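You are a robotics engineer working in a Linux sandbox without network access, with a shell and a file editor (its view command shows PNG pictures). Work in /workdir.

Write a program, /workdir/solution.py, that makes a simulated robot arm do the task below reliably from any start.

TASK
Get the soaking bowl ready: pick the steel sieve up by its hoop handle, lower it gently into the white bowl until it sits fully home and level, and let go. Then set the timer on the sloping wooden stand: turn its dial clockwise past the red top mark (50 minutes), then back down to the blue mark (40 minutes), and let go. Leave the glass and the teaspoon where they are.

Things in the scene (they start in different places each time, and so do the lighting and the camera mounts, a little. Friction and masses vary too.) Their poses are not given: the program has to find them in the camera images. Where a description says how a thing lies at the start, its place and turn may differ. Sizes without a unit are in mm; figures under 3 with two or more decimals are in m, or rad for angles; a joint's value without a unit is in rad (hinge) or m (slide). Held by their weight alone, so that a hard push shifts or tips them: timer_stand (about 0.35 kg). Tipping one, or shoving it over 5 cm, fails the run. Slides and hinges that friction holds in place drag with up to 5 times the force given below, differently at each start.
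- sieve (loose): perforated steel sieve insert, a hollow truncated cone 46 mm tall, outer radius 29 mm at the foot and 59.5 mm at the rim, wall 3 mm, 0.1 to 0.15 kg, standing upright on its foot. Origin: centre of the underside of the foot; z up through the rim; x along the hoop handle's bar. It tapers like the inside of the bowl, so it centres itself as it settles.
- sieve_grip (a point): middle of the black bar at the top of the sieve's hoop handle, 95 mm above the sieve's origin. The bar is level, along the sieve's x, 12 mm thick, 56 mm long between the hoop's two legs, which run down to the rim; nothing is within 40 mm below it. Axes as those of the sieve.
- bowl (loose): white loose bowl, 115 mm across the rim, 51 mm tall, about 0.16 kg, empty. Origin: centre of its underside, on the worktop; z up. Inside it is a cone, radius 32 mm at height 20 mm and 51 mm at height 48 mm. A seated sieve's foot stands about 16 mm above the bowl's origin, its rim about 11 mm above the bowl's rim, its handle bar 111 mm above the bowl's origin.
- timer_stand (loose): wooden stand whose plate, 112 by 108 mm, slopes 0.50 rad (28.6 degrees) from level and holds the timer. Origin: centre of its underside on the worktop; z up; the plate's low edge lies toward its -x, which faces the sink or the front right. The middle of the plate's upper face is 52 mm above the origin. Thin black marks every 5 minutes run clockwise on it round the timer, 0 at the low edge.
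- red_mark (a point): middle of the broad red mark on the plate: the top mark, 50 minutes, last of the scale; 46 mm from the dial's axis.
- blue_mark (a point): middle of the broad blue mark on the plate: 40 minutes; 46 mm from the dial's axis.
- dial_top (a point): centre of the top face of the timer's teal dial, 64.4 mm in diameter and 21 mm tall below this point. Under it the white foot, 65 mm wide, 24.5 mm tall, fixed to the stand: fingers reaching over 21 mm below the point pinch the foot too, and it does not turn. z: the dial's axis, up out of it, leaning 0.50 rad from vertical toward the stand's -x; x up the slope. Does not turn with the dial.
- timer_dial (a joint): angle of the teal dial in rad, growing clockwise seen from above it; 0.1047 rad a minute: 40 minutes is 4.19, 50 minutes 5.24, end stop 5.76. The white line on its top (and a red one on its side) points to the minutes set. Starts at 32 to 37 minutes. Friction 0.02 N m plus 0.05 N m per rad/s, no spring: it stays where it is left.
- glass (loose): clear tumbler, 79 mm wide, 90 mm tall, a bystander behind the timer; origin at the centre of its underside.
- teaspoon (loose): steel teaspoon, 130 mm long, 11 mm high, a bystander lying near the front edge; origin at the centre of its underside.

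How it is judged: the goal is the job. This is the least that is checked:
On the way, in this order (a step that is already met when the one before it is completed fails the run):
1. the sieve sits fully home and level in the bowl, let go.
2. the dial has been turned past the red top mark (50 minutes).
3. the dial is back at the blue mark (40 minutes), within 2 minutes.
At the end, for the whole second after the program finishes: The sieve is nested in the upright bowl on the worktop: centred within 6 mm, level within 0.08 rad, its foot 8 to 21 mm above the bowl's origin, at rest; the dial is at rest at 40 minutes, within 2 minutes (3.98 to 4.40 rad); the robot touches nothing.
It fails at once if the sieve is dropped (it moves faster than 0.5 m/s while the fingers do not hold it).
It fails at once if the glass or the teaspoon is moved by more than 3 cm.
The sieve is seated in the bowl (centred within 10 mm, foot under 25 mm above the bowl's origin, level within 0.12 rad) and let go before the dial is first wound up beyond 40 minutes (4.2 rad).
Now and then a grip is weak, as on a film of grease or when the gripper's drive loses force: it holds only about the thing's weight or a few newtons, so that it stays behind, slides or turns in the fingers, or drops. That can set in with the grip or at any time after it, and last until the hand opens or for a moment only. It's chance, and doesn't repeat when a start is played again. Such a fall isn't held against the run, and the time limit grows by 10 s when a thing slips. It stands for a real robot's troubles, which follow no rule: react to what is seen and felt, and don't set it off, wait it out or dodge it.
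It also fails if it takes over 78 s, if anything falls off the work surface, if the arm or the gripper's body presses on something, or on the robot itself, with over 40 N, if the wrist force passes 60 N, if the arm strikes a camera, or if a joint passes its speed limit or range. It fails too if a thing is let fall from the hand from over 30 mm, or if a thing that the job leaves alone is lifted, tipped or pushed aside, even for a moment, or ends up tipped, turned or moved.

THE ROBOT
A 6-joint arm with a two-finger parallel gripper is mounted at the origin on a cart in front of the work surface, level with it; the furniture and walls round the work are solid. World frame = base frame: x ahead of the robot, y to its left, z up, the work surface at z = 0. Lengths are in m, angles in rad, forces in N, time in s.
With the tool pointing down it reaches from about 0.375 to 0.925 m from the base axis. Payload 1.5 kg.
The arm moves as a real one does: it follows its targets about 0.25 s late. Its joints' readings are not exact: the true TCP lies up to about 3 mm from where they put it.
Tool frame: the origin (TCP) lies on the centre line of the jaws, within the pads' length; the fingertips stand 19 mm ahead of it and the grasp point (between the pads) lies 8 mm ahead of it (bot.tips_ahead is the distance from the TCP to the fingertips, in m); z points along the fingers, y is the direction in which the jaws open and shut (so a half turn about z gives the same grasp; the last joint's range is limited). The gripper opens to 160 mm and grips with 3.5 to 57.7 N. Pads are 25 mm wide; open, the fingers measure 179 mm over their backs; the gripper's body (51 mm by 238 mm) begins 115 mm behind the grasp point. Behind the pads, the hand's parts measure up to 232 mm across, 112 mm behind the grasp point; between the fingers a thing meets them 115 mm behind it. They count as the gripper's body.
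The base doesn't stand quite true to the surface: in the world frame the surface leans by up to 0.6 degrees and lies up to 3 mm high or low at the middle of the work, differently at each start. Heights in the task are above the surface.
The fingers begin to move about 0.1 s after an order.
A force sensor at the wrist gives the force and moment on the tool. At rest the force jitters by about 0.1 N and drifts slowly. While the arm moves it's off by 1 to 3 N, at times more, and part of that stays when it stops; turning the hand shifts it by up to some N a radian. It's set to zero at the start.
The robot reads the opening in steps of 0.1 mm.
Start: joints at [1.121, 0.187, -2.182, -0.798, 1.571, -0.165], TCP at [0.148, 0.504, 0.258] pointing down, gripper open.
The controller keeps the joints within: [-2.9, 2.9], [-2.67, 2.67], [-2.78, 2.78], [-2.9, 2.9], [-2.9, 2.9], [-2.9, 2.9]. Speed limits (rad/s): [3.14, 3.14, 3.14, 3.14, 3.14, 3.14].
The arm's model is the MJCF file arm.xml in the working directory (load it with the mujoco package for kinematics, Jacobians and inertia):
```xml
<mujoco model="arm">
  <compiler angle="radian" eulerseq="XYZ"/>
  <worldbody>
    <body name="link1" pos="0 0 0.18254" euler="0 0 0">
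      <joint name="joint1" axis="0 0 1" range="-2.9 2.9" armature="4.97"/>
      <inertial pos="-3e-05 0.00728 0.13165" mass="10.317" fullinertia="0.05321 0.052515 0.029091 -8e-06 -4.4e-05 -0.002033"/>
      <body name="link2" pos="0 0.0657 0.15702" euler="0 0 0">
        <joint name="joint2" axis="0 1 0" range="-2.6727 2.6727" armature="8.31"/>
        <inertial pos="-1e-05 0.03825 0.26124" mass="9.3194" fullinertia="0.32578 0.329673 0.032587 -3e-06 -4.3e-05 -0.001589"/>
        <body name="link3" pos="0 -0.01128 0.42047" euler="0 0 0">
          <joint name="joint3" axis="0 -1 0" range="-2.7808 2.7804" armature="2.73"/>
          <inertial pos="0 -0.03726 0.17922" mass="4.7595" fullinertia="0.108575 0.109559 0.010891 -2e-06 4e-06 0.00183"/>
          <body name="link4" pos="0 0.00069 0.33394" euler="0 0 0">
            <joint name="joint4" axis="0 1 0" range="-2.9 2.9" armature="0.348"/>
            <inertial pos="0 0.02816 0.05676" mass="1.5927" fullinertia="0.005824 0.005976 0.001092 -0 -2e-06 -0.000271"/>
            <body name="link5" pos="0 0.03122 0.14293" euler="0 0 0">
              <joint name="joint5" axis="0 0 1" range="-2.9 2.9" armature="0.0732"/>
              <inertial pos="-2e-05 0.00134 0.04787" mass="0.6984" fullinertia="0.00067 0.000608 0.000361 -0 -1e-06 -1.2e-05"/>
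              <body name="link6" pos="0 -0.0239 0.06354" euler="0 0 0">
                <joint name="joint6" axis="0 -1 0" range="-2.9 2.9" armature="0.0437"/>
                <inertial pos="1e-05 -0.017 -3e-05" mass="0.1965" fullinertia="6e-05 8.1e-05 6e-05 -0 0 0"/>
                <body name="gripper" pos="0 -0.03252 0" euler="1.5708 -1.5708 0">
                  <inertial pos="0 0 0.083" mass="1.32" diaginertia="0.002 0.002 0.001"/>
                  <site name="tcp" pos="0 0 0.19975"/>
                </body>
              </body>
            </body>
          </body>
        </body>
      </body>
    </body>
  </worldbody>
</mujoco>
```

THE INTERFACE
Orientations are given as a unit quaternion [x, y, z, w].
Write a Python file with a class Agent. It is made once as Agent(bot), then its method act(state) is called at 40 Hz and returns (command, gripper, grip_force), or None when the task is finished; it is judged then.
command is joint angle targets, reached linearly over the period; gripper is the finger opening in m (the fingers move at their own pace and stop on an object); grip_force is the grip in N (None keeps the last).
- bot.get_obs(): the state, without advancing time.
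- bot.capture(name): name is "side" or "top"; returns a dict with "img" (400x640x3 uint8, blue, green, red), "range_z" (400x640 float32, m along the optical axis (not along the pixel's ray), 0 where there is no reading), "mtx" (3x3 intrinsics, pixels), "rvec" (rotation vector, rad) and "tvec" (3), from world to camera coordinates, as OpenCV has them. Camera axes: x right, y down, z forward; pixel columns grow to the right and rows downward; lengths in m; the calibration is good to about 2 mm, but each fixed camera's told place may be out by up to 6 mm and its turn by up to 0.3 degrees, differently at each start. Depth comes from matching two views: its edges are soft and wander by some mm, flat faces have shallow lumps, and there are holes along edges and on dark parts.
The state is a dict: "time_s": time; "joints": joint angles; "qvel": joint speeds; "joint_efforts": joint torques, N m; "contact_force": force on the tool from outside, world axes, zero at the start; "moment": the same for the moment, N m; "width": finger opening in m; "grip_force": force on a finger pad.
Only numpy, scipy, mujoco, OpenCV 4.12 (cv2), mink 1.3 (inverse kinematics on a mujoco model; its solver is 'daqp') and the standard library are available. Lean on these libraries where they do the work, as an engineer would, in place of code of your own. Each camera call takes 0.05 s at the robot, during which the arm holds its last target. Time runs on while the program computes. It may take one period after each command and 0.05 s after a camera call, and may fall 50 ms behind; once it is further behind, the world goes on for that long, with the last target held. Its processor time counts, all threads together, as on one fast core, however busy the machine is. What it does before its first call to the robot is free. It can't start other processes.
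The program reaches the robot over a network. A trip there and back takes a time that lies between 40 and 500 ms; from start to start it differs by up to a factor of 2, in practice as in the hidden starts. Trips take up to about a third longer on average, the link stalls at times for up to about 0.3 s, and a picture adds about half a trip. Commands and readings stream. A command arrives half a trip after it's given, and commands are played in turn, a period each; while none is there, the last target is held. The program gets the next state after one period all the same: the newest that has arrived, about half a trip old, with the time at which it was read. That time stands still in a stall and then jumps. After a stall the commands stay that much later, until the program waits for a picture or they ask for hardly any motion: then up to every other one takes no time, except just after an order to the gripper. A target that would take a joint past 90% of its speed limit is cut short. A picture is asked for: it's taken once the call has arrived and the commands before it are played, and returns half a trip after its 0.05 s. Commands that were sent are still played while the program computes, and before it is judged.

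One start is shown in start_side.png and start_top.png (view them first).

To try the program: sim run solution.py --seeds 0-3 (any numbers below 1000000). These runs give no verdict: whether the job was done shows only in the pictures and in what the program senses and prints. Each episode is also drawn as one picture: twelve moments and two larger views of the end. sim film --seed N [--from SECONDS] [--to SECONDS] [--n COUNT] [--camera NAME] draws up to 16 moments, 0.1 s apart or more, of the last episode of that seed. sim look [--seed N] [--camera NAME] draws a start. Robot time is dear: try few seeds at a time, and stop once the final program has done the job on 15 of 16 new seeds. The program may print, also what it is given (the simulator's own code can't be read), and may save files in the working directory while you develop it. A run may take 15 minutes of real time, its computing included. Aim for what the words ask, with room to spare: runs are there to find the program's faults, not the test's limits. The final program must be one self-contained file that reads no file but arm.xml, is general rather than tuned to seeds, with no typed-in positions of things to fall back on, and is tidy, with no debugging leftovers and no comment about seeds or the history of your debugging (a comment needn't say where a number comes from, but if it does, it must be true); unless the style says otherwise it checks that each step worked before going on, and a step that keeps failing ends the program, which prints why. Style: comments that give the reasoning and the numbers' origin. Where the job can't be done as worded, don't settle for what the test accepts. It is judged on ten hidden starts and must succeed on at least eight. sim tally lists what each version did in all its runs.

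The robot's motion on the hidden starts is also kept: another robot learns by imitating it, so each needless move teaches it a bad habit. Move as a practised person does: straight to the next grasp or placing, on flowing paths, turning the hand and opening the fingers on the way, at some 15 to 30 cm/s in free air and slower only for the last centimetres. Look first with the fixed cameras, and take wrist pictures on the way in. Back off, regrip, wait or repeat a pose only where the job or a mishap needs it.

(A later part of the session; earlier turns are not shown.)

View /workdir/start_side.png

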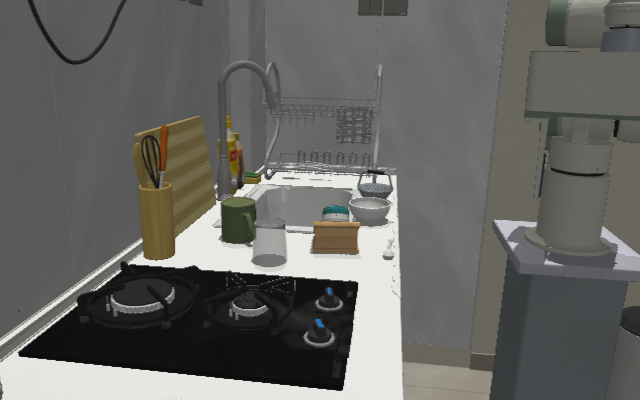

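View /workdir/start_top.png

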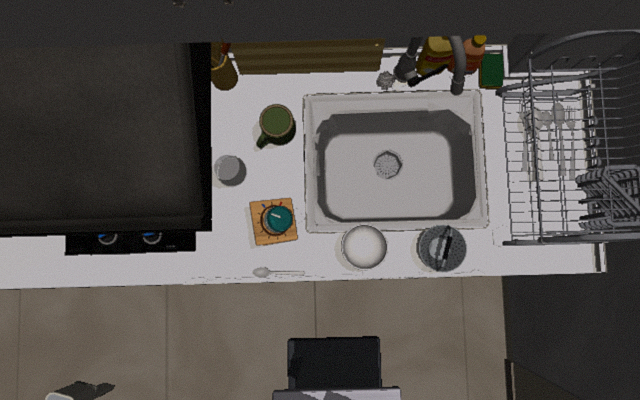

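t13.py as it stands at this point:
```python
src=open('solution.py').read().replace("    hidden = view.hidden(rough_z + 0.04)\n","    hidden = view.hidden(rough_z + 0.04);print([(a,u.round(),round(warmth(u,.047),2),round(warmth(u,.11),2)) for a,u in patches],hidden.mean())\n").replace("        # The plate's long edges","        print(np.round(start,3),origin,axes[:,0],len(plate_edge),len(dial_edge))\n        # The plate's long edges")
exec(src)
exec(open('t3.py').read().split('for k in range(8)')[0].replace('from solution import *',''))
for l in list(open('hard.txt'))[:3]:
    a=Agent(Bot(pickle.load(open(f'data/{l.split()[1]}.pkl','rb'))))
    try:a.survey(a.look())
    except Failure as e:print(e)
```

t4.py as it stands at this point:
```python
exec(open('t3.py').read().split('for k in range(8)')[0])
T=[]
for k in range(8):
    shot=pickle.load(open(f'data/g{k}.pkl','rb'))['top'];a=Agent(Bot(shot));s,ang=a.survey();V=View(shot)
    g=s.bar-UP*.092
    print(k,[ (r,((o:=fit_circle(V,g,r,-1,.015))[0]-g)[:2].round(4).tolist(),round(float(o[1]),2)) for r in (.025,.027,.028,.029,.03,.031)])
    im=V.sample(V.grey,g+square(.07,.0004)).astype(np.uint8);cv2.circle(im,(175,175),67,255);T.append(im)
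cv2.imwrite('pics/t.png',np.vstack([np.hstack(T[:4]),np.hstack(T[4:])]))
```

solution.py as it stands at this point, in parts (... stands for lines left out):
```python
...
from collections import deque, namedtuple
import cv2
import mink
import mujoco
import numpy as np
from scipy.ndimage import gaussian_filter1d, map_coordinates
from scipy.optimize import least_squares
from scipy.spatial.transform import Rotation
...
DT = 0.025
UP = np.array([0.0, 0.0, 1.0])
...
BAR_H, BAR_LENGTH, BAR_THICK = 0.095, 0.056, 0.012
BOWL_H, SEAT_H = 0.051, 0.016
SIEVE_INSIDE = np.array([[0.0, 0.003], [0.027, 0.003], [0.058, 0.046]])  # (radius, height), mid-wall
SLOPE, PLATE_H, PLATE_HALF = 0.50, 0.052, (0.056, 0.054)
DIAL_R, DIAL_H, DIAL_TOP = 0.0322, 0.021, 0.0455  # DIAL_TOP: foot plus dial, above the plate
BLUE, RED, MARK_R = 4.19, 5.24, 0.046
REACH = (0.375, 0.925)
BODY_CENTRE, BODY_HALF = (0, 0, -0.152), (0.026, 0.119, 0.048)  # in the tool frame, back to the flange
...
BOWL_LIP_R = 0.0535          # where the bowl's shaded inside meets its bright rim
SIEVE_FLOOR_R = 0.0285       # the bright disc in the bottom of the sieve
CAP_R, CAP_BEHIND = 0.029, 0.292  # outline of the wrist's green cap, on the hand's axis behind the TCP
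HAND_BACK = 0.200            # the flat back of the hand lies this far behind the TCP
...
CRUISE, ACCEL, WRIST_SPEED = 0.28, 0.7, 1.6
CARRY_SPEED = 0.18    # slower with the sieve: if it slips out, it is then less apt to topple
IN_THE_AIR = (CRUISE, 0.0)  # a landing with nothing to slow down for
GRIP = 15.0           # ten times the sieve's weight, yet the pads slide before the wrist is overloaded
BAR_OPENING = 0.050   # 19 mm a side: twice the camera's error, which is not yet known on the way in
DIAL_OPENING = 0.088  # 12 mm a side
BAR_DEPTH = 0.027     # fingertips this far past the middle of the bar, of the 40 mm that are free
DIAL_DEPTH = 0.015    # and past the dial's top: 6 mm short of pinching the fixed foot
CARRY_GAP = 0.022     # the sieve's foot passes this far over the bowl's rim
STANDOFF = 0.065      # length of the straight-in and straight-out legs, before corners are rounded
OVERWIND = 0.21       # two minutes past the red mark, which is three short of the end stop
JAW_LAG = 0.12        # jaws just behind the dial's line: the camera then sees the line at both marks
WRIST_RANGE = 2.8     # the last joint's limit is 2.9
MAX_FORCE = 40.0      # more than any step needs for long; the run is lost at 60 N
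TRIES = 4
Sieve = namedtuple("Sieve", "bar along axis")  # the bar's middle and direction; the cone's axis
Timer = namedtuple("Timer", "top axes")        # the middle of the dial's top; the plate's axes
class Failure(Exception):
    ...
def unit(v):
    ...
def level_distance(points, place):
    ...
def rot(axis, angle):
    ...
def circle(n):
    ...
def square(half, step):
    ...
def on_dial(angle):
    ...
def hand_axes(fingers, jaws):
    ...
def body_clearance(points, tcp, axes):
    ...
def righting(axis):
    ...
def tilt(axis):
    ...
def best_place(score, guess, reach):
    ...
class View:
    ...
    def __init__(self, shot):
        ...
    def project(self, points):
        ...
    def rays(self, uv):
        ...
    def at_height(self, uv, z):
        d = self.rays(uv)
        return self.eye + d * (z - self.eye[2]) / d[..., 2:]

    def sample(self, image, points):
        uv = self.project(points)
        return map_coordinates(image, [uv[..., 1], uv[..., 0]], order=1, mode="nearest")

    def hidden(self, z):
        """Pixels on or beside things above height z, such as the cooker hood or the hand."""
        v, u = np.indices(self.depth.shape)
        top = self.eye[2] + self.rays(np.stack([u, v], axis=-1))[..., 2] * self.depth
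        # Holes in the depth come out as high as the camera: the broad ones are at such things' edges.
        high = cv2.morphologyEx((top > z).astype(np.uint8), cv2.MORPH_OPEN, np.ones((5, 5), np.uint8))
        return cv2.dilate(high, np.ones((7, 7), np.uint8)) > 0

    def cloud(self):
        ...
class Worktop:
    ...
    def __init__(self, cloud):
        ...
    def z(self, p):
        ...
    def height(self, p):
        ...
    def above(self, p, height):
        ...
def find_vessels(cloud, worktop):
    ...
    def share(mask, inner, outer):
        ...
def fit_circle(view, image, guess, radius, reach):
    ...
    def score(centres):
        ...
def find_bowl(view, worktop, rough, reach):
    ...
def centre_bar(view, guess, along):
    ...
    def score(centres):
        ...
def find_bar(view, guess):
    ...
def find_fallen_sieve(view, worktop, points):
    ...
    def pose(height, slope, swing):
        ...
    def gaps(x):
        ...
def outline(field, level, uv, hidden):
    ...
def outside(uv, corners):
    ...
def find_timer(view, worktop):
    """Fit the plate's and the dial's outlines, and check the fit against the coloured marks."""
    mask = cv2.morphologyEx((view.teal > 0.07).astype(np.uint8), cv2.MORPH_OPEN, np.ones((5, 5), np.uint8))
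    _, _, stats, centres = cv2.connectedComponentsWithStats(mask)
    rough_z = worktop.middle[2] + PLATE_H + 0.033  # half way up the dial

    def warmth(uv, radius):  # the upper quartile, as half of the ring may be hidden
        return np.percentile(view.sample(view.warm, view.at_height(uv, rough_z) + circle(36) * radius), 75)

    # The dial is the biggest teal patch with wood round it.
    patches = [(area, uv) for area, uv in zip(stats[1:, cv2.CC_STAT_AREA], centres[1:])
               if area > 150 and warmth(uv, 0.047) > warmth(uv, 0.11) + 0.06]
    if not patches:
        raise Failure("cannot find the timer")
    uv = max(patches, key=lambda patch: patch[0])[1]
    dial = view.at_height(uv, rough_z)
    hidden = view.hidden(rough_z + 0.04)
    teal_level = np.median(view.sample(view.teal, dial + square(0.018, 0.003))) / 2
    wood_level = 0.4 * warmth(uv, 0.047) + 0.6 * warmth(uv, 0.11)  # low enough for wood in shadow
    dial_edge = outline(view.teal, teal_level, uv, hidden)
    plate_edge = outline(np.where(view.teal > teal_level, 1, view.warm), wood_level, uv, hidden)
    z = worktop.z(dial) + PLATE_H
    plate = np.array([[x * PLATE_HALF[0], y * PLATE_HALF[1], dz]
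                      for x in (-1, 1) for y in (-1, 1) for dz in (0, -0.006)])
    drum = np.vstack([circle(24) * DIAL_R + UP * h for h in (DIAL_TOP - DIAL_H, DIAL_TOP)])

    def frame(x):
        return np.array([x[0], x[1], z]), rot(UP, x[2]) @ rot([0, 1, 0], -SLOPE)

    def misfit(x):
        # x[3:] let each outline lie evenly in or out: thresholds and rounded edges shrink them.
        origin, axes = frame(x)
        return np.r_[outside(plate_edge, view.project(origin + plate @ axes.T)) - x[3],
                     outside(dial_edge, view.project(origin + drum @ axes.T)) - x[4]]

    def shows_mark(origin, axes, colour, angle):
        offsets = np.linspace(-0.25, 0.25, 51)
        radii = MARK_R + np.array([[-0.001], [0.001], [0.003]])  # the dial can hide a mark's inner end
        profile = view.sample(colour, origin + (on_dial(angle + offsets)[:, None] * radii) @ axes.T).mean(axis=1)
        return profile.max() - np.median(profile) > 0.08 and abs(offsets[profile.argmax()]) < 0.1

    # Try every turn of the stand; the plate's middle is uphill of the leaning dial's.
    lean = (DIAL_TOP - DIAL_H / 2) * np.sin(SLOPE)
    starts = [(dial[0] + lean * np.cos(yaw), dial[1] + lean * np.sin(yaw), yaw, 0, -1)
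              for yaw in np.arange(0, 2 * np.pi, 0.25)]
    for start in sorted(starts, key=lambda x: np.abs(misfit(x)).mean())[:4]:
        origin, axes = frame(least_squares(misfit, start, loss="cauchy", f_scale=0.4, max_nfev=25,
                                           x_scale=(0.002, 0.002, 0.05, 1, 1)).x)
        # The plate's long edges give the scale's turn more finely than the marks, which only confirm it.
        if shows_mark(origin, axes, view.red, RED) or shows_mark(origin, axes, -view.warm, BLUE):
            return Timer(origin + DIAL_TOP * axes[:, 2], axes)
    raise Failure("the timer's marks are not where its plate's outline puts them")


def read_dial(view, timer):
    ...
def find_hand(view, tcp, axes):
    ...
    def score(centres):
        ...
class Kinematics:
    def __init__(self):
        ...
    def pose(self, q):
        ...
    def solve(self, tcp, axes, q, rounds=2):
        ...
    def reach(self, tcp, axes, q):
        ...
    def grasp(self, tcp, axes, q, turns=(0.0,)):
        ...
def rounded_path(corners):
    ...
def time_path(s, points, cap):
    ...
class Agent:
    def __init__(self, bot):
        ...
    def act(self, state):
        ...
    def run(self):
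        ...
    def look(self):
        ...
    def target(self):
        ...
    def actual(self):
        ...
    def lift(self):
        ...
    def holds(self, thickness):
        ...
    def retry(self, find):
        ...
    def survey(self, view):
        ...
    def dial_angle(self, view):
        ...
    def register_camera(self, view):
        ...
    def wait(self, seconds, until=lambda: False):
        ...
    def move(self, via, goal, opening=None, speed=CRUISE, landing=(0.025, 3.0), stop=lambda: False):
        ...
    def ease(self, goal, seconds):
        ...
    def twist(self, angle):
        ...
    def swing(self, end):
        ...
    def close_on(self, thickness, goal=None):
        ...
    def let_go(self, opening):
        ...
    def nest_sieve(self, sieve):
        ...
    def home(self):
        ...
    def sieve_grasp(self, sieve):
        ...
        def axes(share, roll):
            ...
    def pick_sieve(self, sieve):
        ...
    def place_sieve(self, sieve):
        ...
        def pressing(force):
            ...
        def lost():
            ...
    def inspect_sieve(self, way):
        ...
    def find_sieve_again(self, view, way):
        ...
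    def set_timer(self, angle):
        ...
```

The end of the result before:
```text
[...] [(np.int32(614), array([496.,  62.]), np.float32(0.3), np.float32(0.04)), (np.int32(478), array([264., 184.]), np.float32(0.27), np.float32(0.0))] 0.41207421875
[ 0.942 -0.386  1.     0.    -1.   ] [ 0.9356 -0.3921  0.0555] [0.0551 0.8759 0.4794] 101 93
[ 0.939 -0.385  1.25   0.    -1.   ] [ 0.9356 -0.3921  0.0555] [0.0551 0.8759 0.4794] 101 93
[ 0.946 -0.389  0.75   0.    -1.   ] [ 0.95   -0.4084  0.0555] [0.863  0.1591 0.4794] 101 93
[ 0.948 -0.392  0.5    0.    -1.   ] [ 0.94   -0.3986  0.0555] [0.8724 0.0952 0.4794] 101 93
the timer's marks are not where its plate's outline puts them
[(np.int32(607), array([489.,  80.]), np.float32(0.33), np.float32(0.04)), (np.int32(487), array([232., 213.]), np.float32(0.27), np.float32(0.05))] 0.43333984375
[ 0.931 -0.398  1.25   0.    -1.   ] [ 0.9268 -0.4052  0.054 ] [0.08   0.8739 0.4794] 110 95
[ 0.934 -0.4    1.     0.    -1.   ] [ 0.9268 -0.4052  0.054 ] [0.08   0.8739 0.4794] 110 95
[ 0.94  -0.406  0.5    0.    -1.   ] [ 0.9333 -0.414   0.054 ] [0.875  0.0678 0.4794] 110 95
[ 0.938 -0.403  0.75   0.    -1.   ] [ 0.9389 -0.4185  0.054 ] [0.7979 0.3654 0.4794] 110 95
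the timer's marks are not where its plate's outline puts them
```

```bash
cd /workdir; python - <<'E'
exec(open('rep.py').read())
cut('''    def hidden(self, z):''','''    def cloud''','''    def elevation(self):
        """The z of each pixel. Holes in the depth come out as high as the camera."""
        v, u = np.indices(self.depth.shape)
        return self.eye[2] + self.rays(np.stack([u, v], axis=-1))[..., 2] * self.depth

''')
cut('''    mask = cv2.morphologyEx((view.teal''','''    teal_level =''','''    rough_z = worktop.middle[2] + PLATE_H + 0.033  # half way up the dial
    above_dial = view.elevation() - rough_z
    block = np.ones((5, 5), np.uint8)
    # The cooker hood can hide part of the stand, and its edge must not be taken for the stand's.
    hidden = cv2.dilate(cv2.morphologyEx(np.uint8(above_dial > 0.04), cv2.MORPH_OPEN, block), block) > 0
    teal = cv2.morphologyEx(np.uint8((view.teal > 0.07) & (above_dial > -0.03)), cv2.MORPH_OPEN, block)
    _, _, stats, centres = cv2.connectedComponentsWithStats(teal)

    def warmth(uv, radius):  # the upper quartile, as half of the ring may be hidden
        return np.percentile(view.sample(view.warm, view.at_height(uv, rough_z) + circle(36) * radius), 75)

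    # The dial is the biggest raised teal patch with wood round it.
    patches = [(area, uv) for area, uv in zip(stats[1:, cv2.CC_STAT_AREA], centres[1:])
               if area > 150 and warmth(uv, 0.047) > warmth(uv, 0.11) + 0.06]
    if not patches:
        raise Failure("cannot find the timer")
    uv = max(patches, key=lambda patch: patch[0])[1]
    dial = view.at_height(uv, rough_z)
''')
save()
E
sed -i 's/    hidden = view.hidden(rough_z + 0.04)\\n","    hidden = view.hidden(rough_z + 0.04);/    dial = view.at_height(uv, rough_z)\\n","    dial = view.at_height(uv, rough_z);/' t13.py; python t13.py | grep int32; OMP_NUM_THREADS=1 python t12.py
```

```text
[(np.int32(470), array([280., 219.]), np.float32(0.25), np.float32(0.04))] 0.36542578125
[(np.int32(460), array([264., 184.]), np.float32(0.27), np.float32(0.01))] 0.39356640625
[(np.int32(481), array([232., 213.]), np.float32(0.27), np.float32(0.05))] 0.4140078125
104 0.19 [0.549  0.1283 0.09  ] yaw 1.73 min 36.1 [ 0.4877 -0.2493] -0.15 [ 0.4942 -0.0341] tilt 0.019
105 0.18 [0.6439 0.1794 0.0955] yaw 0.82 min 33.6 [ 0.498  -0.2837] -0.02 [ 0.5025 -0.0009] tilt 0.011
106 0.21 [0.5848 0.2081 0.0932] yaw 1.85 min 33.3 [ 0.4999 -0.0906] -0.56 [ 0.4989 -0.302 ] tilt 0.018
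110 0.19 [0.6071 0.1775 0.0927] yaw 1.09 min 35.2 [ 0.4915 -0.0503] 0.36 [ 0.4804 -0.2409] tilt 0.016
111 0.19 [0.5723 0.1553 0.0971] yaw 0.84 min 34.2 [ 0.4979 -0.304 ] 0.84 [ 0.4887 -0.081 ] tilt 0.016
115 0.18 [0.5455 0.2234 0.0879] yaw 1.68 min 33.1 [ 0.4952 -0.0424] -0.18 [ 0.4837 -0.3009] tilt 0.001
121 FAIL the timer's marks are not where its plate's outline puts them
123 0.14 [0.5669 0.2321 0.1024] yaw 1.37 min 33.4 [ 0.5032 -0.0807] -0.37 [ 0.4944 -0.238 ] tilt 0.023
129 0.18 [0.5692 0.2279 0.0982] yaw 1.24 min 35.1 [ 0.4902 -0.0734] -0.27 [ 0.4973 -0.2479] tilt 0.007
131 0.17 [0.5878 0.2511 0.0901] yaw 1.61 min 33.1 [ 0.487  -0.2326] 0.13 [ 0.4957 -0.0427] tilt 0.017
132 0.17 [0.5554 0.1919 0.0903] yaw 0.80 min 36.8 [ 0.4937 -0.0297] 0.80 [ 0.5055 -0.266 ] tilt 0.013
135 0.18 [0.5489 0.1426 0.0875] yaw 1.15 min 36.7 [ 0.4888 -0.2996] 0.01 [ 0.4927 -0.0708] tilt 0.020
137 0.18 [0.4843 0.1307 0.0876] yaw 1.19 min 34.7 [ 0.4874 -0.2681] -0.27 [ 0.4939 -0.0642] tilt 0.008
140 0.17 [0.5792 0.1567 0.0881] yaw 1.06 min 34.2 [ 0.4952 -0.2641] -0.51 [ 0.4954 -0.0389] tilt 0.017
141 0.19 [0.5654 0.2222 0.0915] yaw 0.53 min 36.0 [ 0.4952 -0.0136] -0.38 [ 0.4917 -0.266 ] tilt 0.019
142 0.19 [0.4929 0.2527 0.0935] yaw 1.18 min 35.2 [ 0.4865 -0.0747] -0.43 [ 0.4975 -0.23  ] tilt 0.016
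146 0.20 [0.493  0.1489 0.0941] yaw 1.24 min 34.2 [ 0.5028 -0.2931] 0.36 [ 0.4996 -0.0566] tilt 0.044
148 0.18 [0.4925 0.2086 0.0922] yaw 1.56 min 33.9 [ 0.4974 -0.0507] -0.50 [ 0.4936 -0.2385] tilt 0.012
154 0.19 [0.6187 0.1912 0.0903] yaw 1.53 min 34.4 [ 0.496  -0.3015] 0.68 [ 0.4899 -0.0347] tilt 0.010
156 0.19 [0.4931 0.2136 0.0932] yaw 0.98 min 36.1 [ 0.49   -0.0965] 0.43 [ 0.4924 -0.2558] tilt 0.027
r22707 0.17 [0.5928 0.2489 0.0861] yaw 1.63 min 33.8 [ 0.4819 -0.2368] -0.66 [ 0.4812 -0.0505] tilt 0.018
r22749 0.16 [0.5032 0.2536 0.0877] yaw 1.28 min 33.6 [ 0.4903 -0.0088] -0.69 [ 0.491  -0.2871] tilt 0.025
r22857 0.18 [0.5698 0.2257 0.0945] yaw 0.84 min 34.3 [ 0.5052 -0.019 ] -0.89 [ 0.4918 -0.2322] tilt 0.008
r22521 0.12 [0.5778 0.2267 0.0974] yaw 1.06 min 35.8 [ 0.4951 -0.2961] 0.61 [ 0.5028 -0.0704] tilt 0.008
```

View /workdir/pics/t.png

View /workdir/pics/s.png

```bash
cd /workdir; sed -i "s/list(open('hard.txt'))\[:3\]/[l for l in open('hard.txt') if l[:3]=='121']/" t13.py; sed -i 's/^exec(src)/src=src.replace("        return profile.max() -","        print(profile.max()-np.median(profile),offsets[profile.argmax()])\\n        return profile.max() -").replace("    z = worktop.z(dial) + PLATE_H","    im=cv2.resize(np.uint8(np.clip(view.warm*500,0,255)),None,fx=8,fy=8,interpolation=0);[cv2.circle(im,tuple(((p+.5)*8).astype(int).tolist()),1,255,-1) for p in np.r_[plate_edge,dial_edge]];cv2.imwrite(\\"pics\/u.png\\",cv2.getRectSubPix(im,(800,800),tuple((uv*8).tolist())))\\n    z = worktop.z(dial) + PLATE_H");exec(src)/' t13.py; python t13.py
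```

View /workdir/pics/u.png

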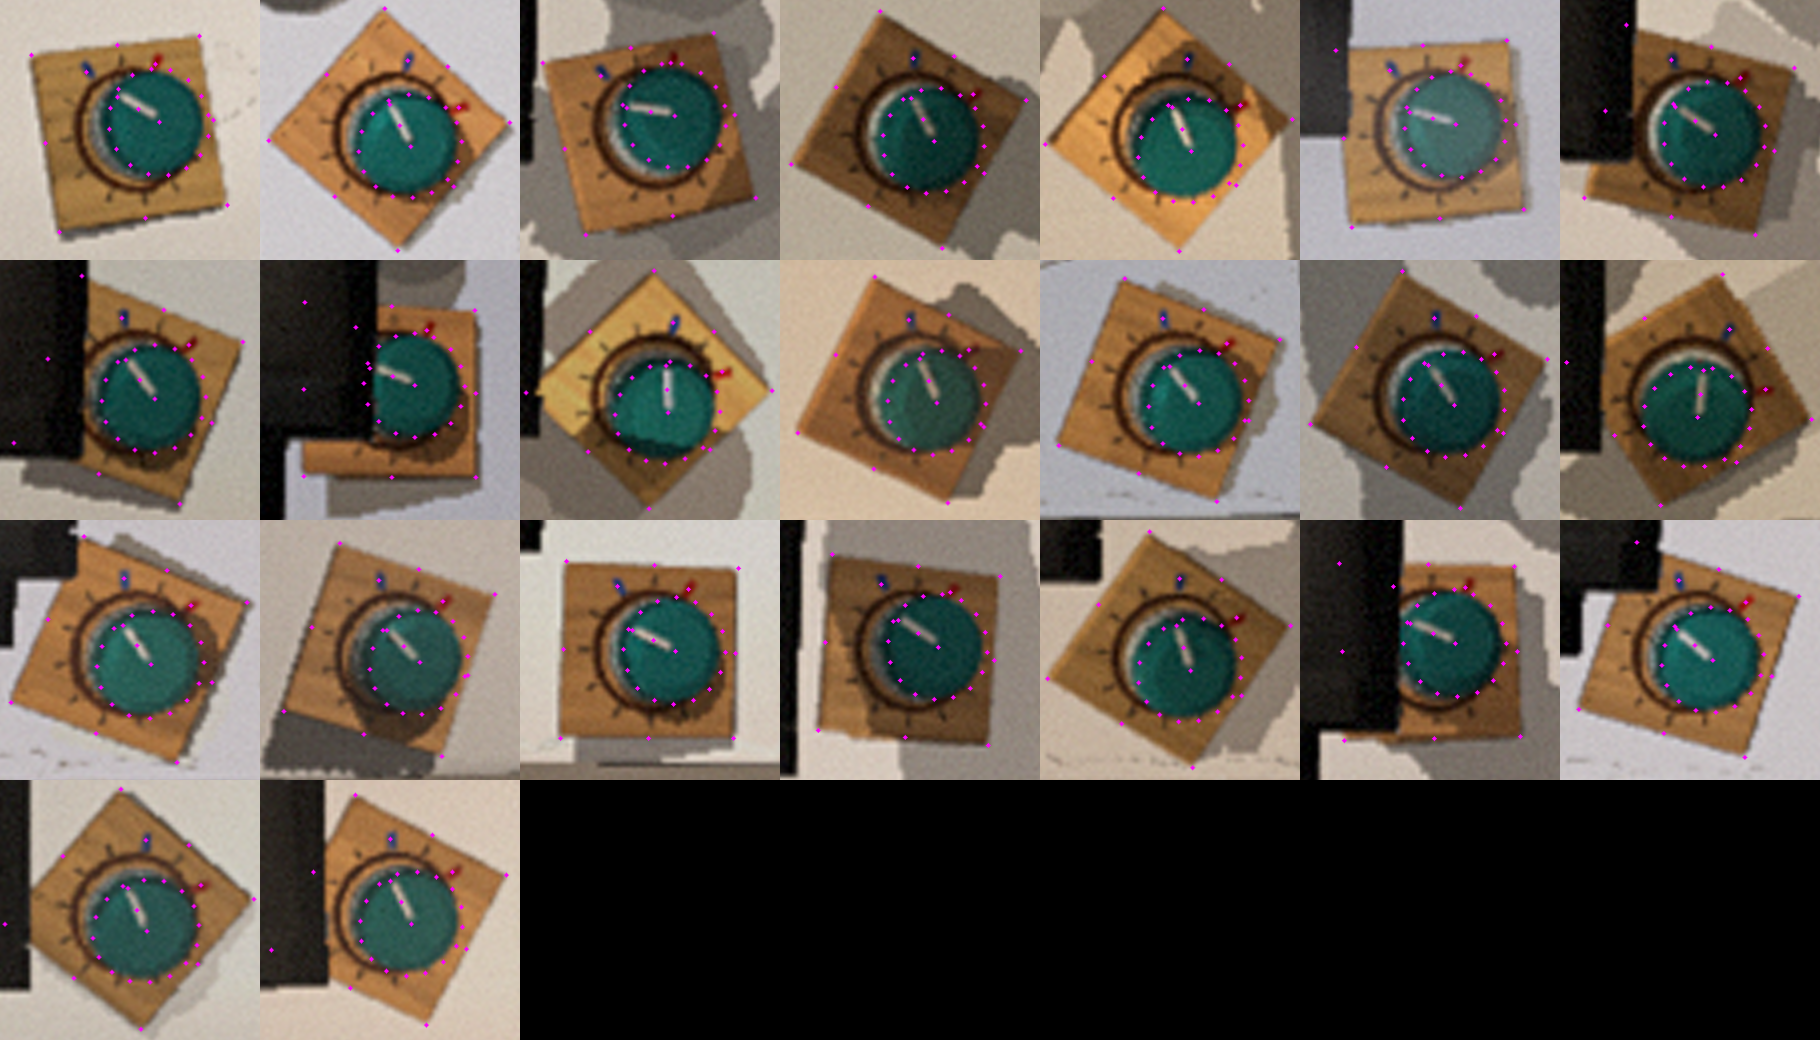

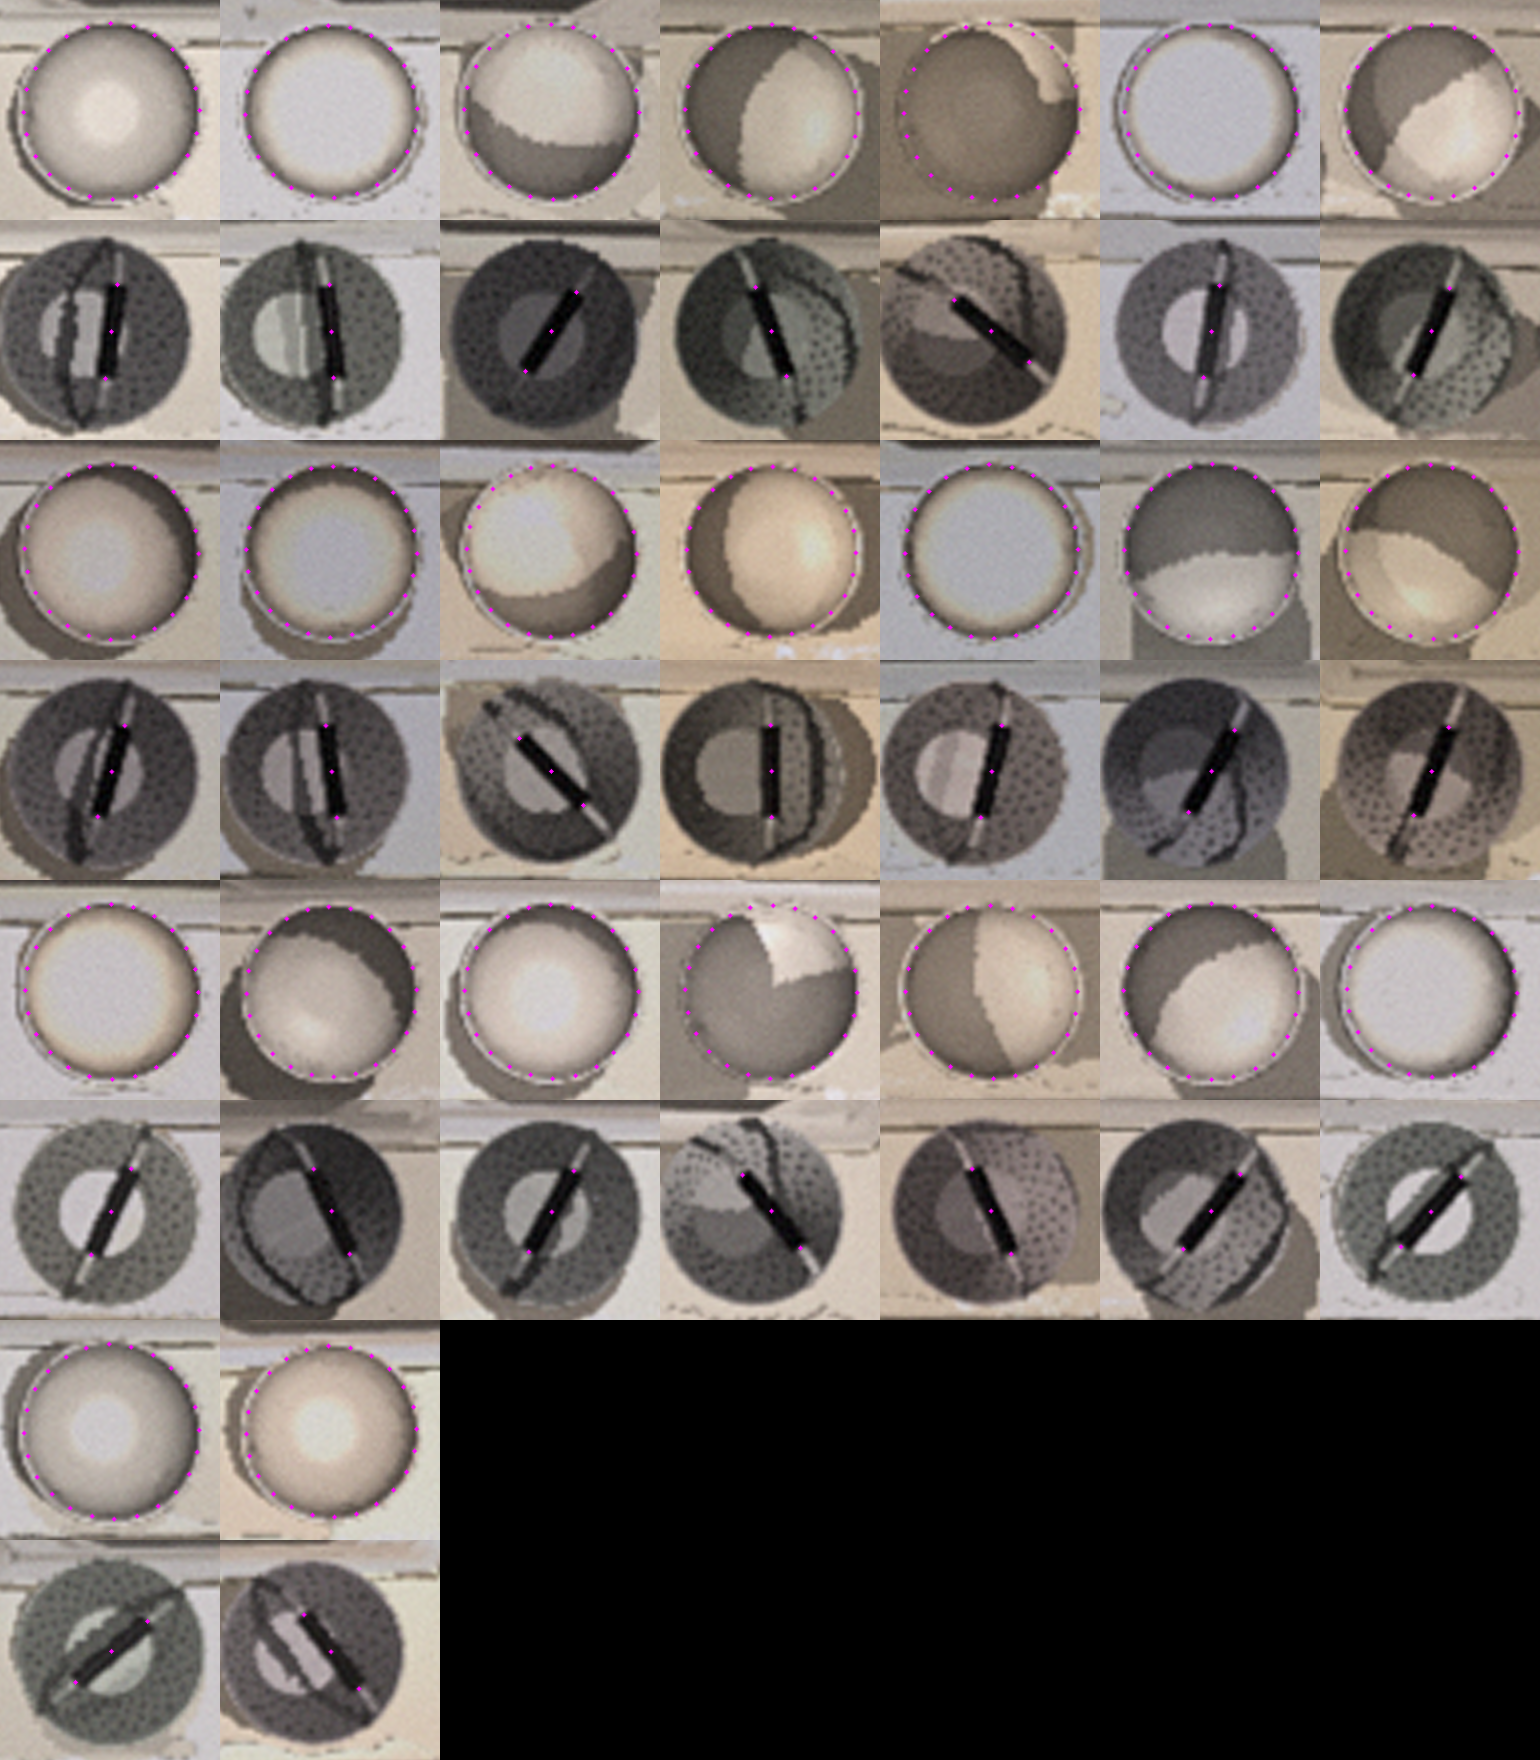

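```text
[(np.int32(427), array([234., 203.]), np.float32(0.21), np.float32(0.04))] 0.42334375
[ 0.601  0.227  1.75   0.    -1.   ] [0.6029 0.2291 0.0567] [-0.1288  0.8681  0.4794] 102 71
0.062388226 0.020000000000000018
0.41138828 0.10000000000000003
[ 0.605  0.228  1.5    0.    -1.   ] [0.6029 0.2291 0.0567] [-0.1288  0.8681  0.4794] 102 71
0.06238816 0.020000000000000018
0.4113881 0.10000000000000003
[ 0.597  0.226  2.     0.    -1.   ] [0.6029 0.2291 0.0567] [-0.1288  0.8681  0.4794] 102 71
0.06238834 0.020000000000000018
0.41138822 0.10000000000000003
[ 0.609  0.227  1.25   0.    -1.   ] [0.6029 0.2291 0.0567] [-0.1288  0.8681  0.4794] 102 71
0.062388346 0.020000000000000018
0.41138822 0.10000000000000003
the timer's marks are not where its plate's outline puts them
```

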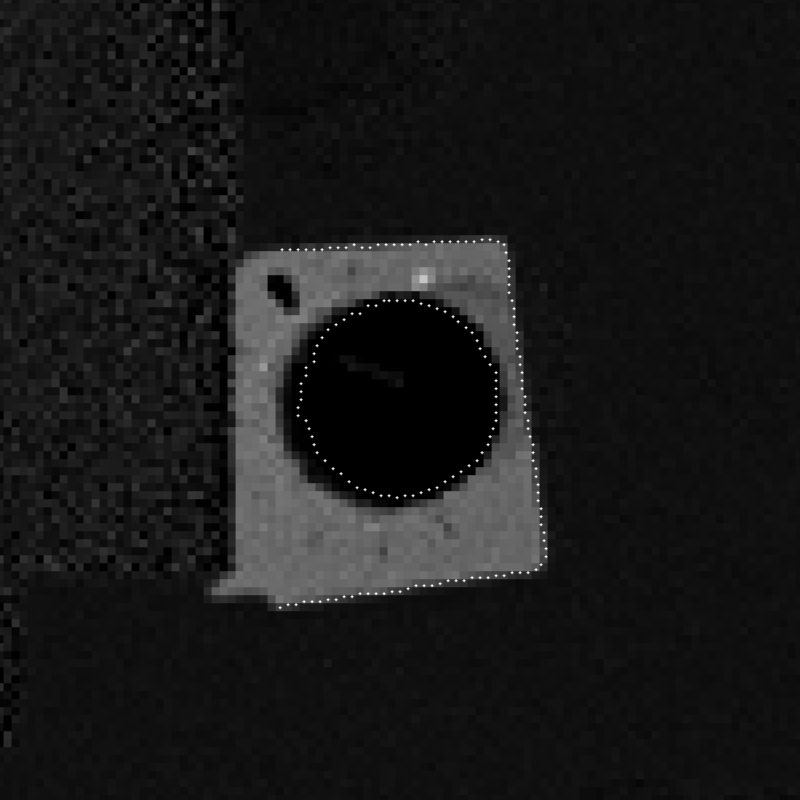

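```bash
cd /workdir; cat > t14.py <<'E'
src=open('solution.py').read()
src=src.replace("view.project(origin + plate @ axes.T)","view.project(np.vstack([origin + plate @ axes.T, origin+np.array([[sx,sy*P['w'],-.052] for sx in(-P['l'],P['h']) for sy in(-1,1)])@rot(UP,x[2]).T]))")
src=src.replace("np.vstack([circle(24) * DIAL_R + UP * h for h in (DIAL_TOP - DIAL_H, DIAL_TOP)])","np.vstack([circle(24) * r + UP * h for r,h in ((DIAL_R,DIAL_TOP - P['dh']),(DIAL_R,DIAL_TOP-P['c']), (DIAL_R-P['c'],DIAL_TOP))])")
src=src.replace("        return profile.max() -","        w=np.maximum(profile-(profile.max()+np.median(profile))/2,0);O.append(np.average(offsets,weights=w) if profile.max()-np.median(profile)>.1 else np.nan)\n        return True or profile.max() -").replace("RED) or shows","RED) and shows")
src=src.replace("        origin, axes = frame(least_squares(","        origin, axes = frame((fit:=least_squares(").replace("0.05, 1, 1)).x)","0.05, 1, 1))).x);O.append(np.abs(fit.fun[:len(plate_edge)]).mean());O.append(np.abs(fit.fun[len(plate_edge):]).mean())")
exec(src)
import pickle
np.set_printoptions(precision=3,suppress=True,linewidth=200)
C=[pickle.load(open(f'data/{l.split()[1]}.pkl','rb')) for l in open('hard.txt')]+[pickle.load(open(f'data/g{k}.pkl','rb'))['top'] for k in range(8)]
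VW=[(v:=View(c),Worktop(v.cloud())) for c in C]
def ev(**k):
    global P,O
    P=dict(l=.03,h=.03,w=.03,dh=.021,c=0);P.update(k);O=[]
    for v,w in VW: find_timer(v,w)
    A=np.array(O).reshape(-1,4);print(k,np.nanmean(A,0),np.nanstd(A[:,2:],0),np.nanmax(abs(A[:,2:]),0))
ev()
for l in(.049,.052,.055,.058): ev(l=l,h=.049,w=.054)
for dh,c in((.021,.004),(.018,.004),(.018,0),(.015,0),(.021,.007)): ev(l=.052,h=.049,w=.054,dh=dh,c=c)
E
OMP_NUM_THREADS=1 python t14.py
```

```text
{} [0.374 0.435 0.018 0.03 ] [0.01  0.016] [0.036 0.089]
{'l': 0.049, 'h': 0.049, 'w': 0.054} [0.428 0.38  0.039 0.046] [0.012 0.012] [0.065 0.077]
{'l': 0.052, 'h': 0.049, 'w': 0.054} [0.67  0.443 0.046 0.052] [0.029 0.029] [0.121 0.137]
{'l': 0.055, 'h': 0.049, 'w': 0.054} [0.977 0.453 0.042 0.037] [0.037 0.051] [0.165 0.205]
{'l': 0.058, 'h': 0.049, 'w': 0.054} [1.295 0.384 0.032 0.03 ] [0.015 0.041] [0.08  0.172]
{'l': 0.052, 'h': 0.049, 'w': 0.054, 'dh': 0.021, 'c': 0.004} [0.749 0.323 0.029 0.033] [0.019 0.01 ] [0.11  0.055]
{'l': 0.052, 'h': 0.049, 'w': 0.054, 'dh': 0.018, 'c': 0.004} [0.726 0.291 0.035 0.04 ] [0.019 0.011] [0.11  0.068]
{'l': 0.052, 'h': 0.049, 'w': 0.054, 'dh': 0.018, 'c': 0} [0.67  0.382 0.051 0.058] [0.028 0.028] [0.121 0.136]
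{'l': 0.052, 'h': 0.049, 'w': 0.054, 'dh': 0.015, 'c': 0} [0.667 0.335 0.058 0.065] [0.026 0.026] [0.12  0.135]
{'l': 0.052, 'h': 0.049, 'w': 0.054, 'dh': 0.021, 'c': 0.007} [0.79  0.307 0.022 0.025] [0.02  0.008] [0.112 0.042]
```

```bash
cd /workdir; sed -i '/^ev()/,$d' t14.py; sed -i "s/^exec(src)/src=src.replace('x * PLATE_HALF[0], y * PLATE_HALF[1], dz','x*P[\"a\"],y*P[\"b\"],dz').replace('(0, -0.006)','(0,-P[\"t\"])');exec(src)/; s/P=dict(l=.03,/P=dict(a=.056,b=.054,t=.006,l=.03,/" t14.py; cat >> t14.py <<'E'
for a,b,t in((.056,.054,.006),(.054,.056,.006),(.054,.054,.006),(.054,.054,.01),(.056,.054,.01),(.056,.056,.01),(.054,.056,.01),(.054,.056,.014)): ev(a=a,b=b,t=t,c=.005,dh=.019)
E
OMP_NUM_THREADS=1 python t14.py
```

```text
{'a': 0.056, 'b': 0.054, 't': 0.006, 'c': 0.005, 'dh': 0.019} [0.371 0.287 0.017 0.027] [0.009 0.013] [0.034 0.073]
{'a': 0.054, 'b': 0.056, 't': 0.006, 'c': 0.005, 'dh': 0.019} [0.854 0.297 0.017 0.032] [0.029 0.035] [0.06 0.09]
{'a': 0.054, 'b': 0.054, 't': 0.006, 'c': 0.005, 'dh': 0.019} [0.525 0.282 0.018 0.032] [0.013 0.017] [0.051 0.074]
{'a': 0.054, 'b': 0.054, 't': 0.01, 'c': 0.005, 'dh': 0.019} [0.456 0.326 0.01  0.023] [0.012 0.016] [0.04  0.072]
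{'a': 0.056, 'b': 0.054, 't': 0.01, 'c': 0.005, 'dh': 0.019} [0.413 0.337 0.01  0.019] [0.01  0.015] [0.027 0.072]
{'a': 0.056, 'b': 0.056, 't': 0.01, 'c': 0.005, 'dh': 0.019} [0.474 0.326 0.01  0.023] [0.013 0.016] [0.041 0.07 ]
{'a': 0.054, 'b': 0.056, 't': 0.01, 'c': 0.005, 'dh': 0.019} [0.773 0.305 0.021 0.037] [0.024 0.024] [0.055 0.089]
{'a': 0.054, 'b': 0.056, 't': 0.014, 'c': 0.005, 'dh': 0.019} [0.699 0.314 0.015 0.031] [0.023 0.021] [0.055 0.086]
```

```bash
cd /workdir; sed -i '/^for a,b,t in/d' t14.py; cat >> t14.py <<'E'
P=dict(a=.056,b=.054,t=.008,l=.03,h=.03,w=.03,dh=.019,c=.005);T=[]
for i in (4,5,6,7,8,9):
    v,w=VW[i];O=[];t=find_timer(v,w);print(np.array(O))
    pts=t.top-t.axes[:,2]*DIAL_TOP+square(.07,.00025)[::-1]@t.axes.T
    im=np.stack([v.sample(C[i]['img'][...,k].astype(float),pts) for k in range(3)],-1)*1.4
    im=im.clip(0,255).astype(np.uint8);cv2.rectangle(im,(280-224,280-216),(280+224,280+216),(255,0,255));cv2.circle(im,(280,280),146,(255,0,255))
    for a in np.arange(2,11)*np.pi/6: d=on_dial(a)*184;cv2.circle(im,(int(280+d[0]),int(280-d[1])),3,(0,255,255),-1)
    T.append(im)
cv2.imwrite('pics/t.png',np.vstack([np.hstack(T[:3]),np.hstack(T[3:])]))
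E
python t14.py
```

View /workdir/pics/t.png

```text
[0.157 0.34  0.013 0.021]
[0.244 0.248 0.027 0.043]
[0.214 0.174   nan 0.072]
[0.133 0.182 0.017 0.024]
[3.339 0.193 0.012 0.029]
[2.606 1.9   0.02    nan]
```

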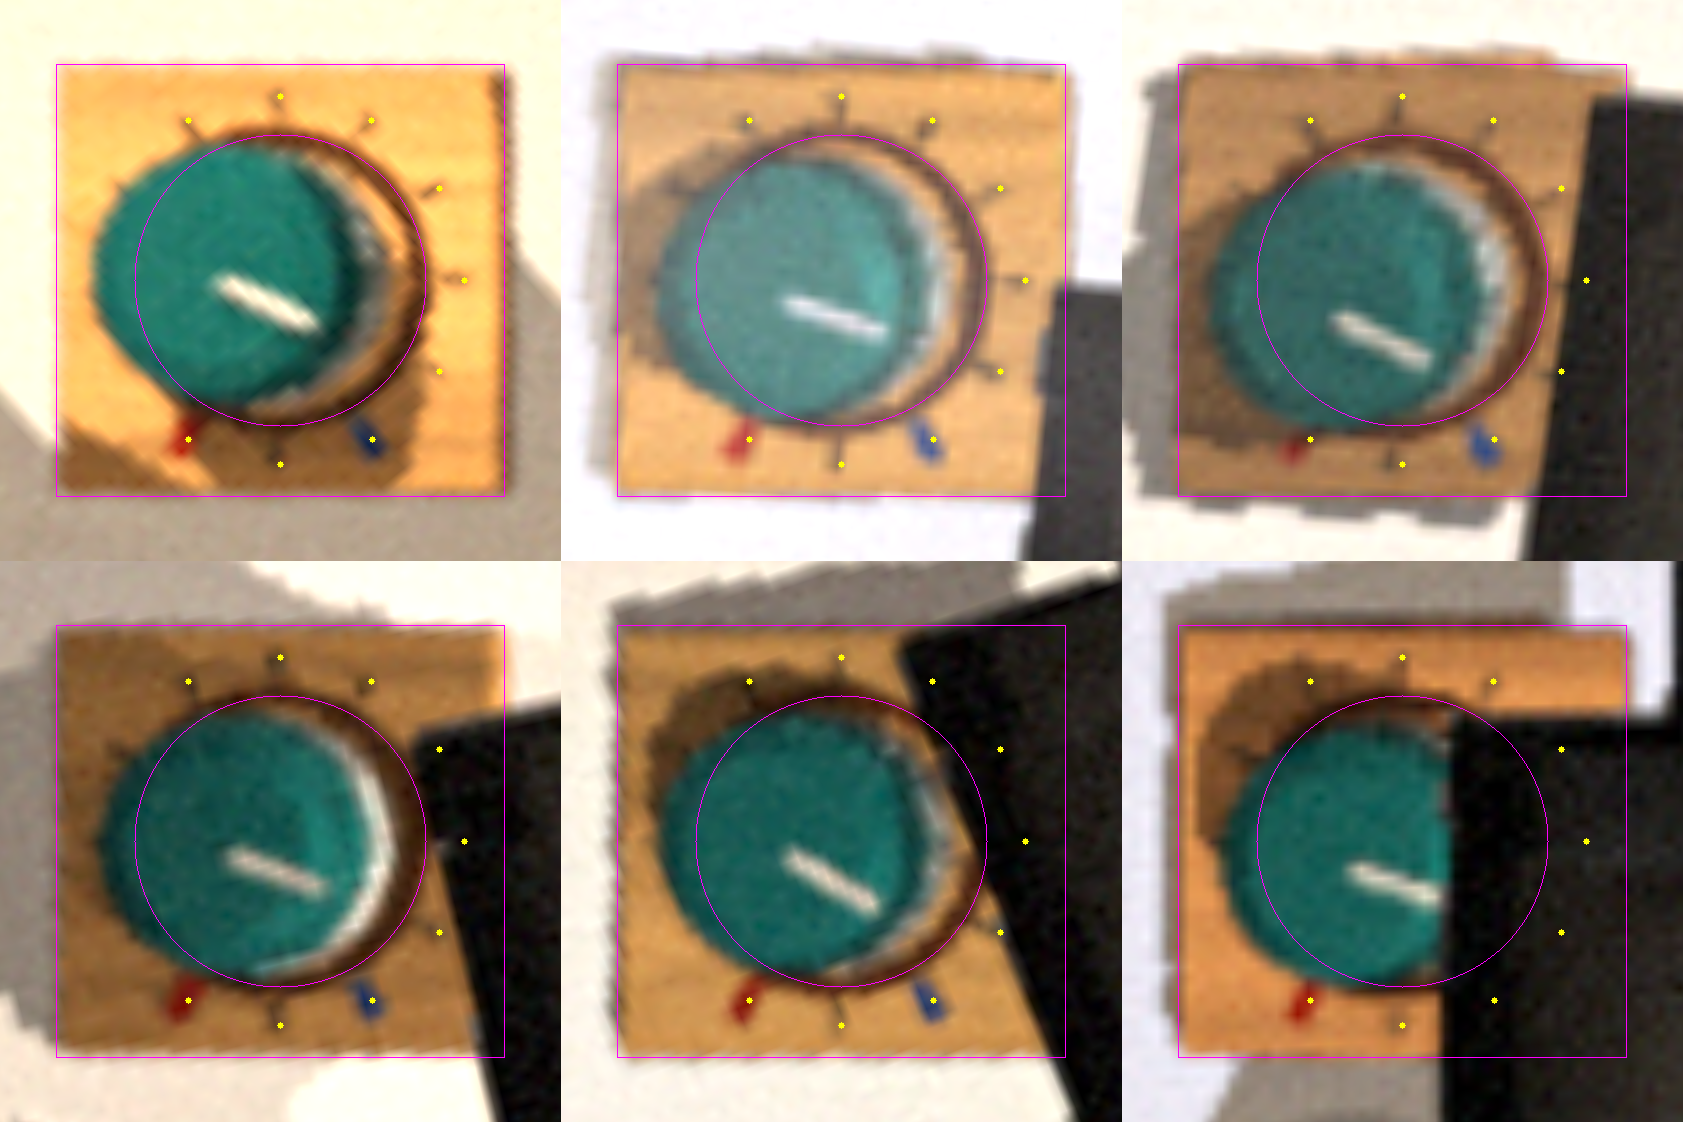

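```bash
cd /workdir; sed -i 's/cv2.MORPH_OPEN, block), block) > 0/cv2.MORPH_OPEN, block), block, iterations=2) > 0/' solution.py; sed -i '/^P=dict(a=.056,b=.054,t=.008/,$d' t14.py; cat >> t14.py <<'E'
for l,h,w in((.03,.03,.03),(.04,.045,.054),(.044,.045,.054),(.044,.05,.054),(.046,.05,.054),(.044,.045,.052),(.044,.045,.056)): ev(l=l,h=h,w=w,t=.008,c=.005,dh=.019)
P.update(l=.044,h=.045,w=.054);O=[]
for v,w in VW: find_timer(v,w)
print(np.array(O).reshape(-1,4).T)
E
OMP_NUM_THREADS=1 python t14.py
```

```text
{'l': 0.03, 'h': 0.03, 'w': 0.03, 't': 0.008, 'c': 0.005, 'dh': 0.019} [0.311 0.28  0.014 0.024] [0.01  0.014] [0.031 0.071]
{'l': 0.04, 'h': 0.045, 'w': 0.054, 't': 0.008, 'c': 0.005, 'dh': 0.019} [0.286 0.291 0.013 0.02 ] [0.009 0.007] [0.029 0.036]
{'l': 0.044, 'h': 0.045, 'w': 0.054, 't': 0.008, 'c': 0.005, 'dh': 0.019} [0.286 0.292 0.013 0.02 ] [0.009 0.007] [0.029 0.036]
{'l': 0.044, 'h': 0.05, 'w': 0.054, 't': 0.008, 'c': 0.005, 'dh': 0.019} [0.289 0.291 0.013 0.02 ] [0.009 0.007] [0.029 0.036]
{'l': 0.046, 'h': 0.05, 'w': 0.054, 't': 0.008, 'c': 0.005, 'dh': 0.019} [0.289 0.286 0.014 0.021] [0.009 0.007] [0.029 0.036]
{'l': 0.044, 'h': 0.045, 'w': 0.052, 't': 0.008, 'c': 0.005, 'dh': 0.019} [0.298 0.28  0.014 0.023] [0.01  0.012] [0.031 0.057]
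{'l': 0.044, 'h': 0.045, 'w': 0.056, 't': 0.008, 'c': 0.005, 'dh': 0.019} [0.325 0.344 0.012 0.016] [0.009 0.008] [0.031 0.036]
[[ 0.188  0.12   0.189  0.125  0.157  0.213  0.15   0.134  2.397  1.539  0.158  0.169  0.154  0.141  0.199  0.142  0.177  0.181  0.167  0.153  0.149  0.158  0.134  0.154  0.142  0.16   0.12   0.132]
 [ 0.204  0.215  0.254  0.237  0.34   0.257  0.214  0.183  0.191  1.22   0.245  0.436  0.299  0.252  0.344  0.231  0.309  0.277  0.191  0.318  0.288  0.262  0.214  0.227  0.276  0.162  0.215  0.303]
 [ 0.006  0.004  0.015  0.017  0.013  0.024  0.02   0.019  0.012 -0.     0.022    nan  0.022  0.029  0.005  0.014  0.026  0.003  0.01   0.026 -0.     0.004  0.005  0.024  0.004  0.021  0.001  0.008]
 [ 0.025  0.009  0.026  0.022  0.021  0.035  0.036  0.027  0.027    nan  0.02   0.027  0.012  0.023  0.018  0.01   0.016  0.014  0.022  0.02   0.017  0.019  0.012  0.021  0.013  0.025  0.015  0.02 ]]
```

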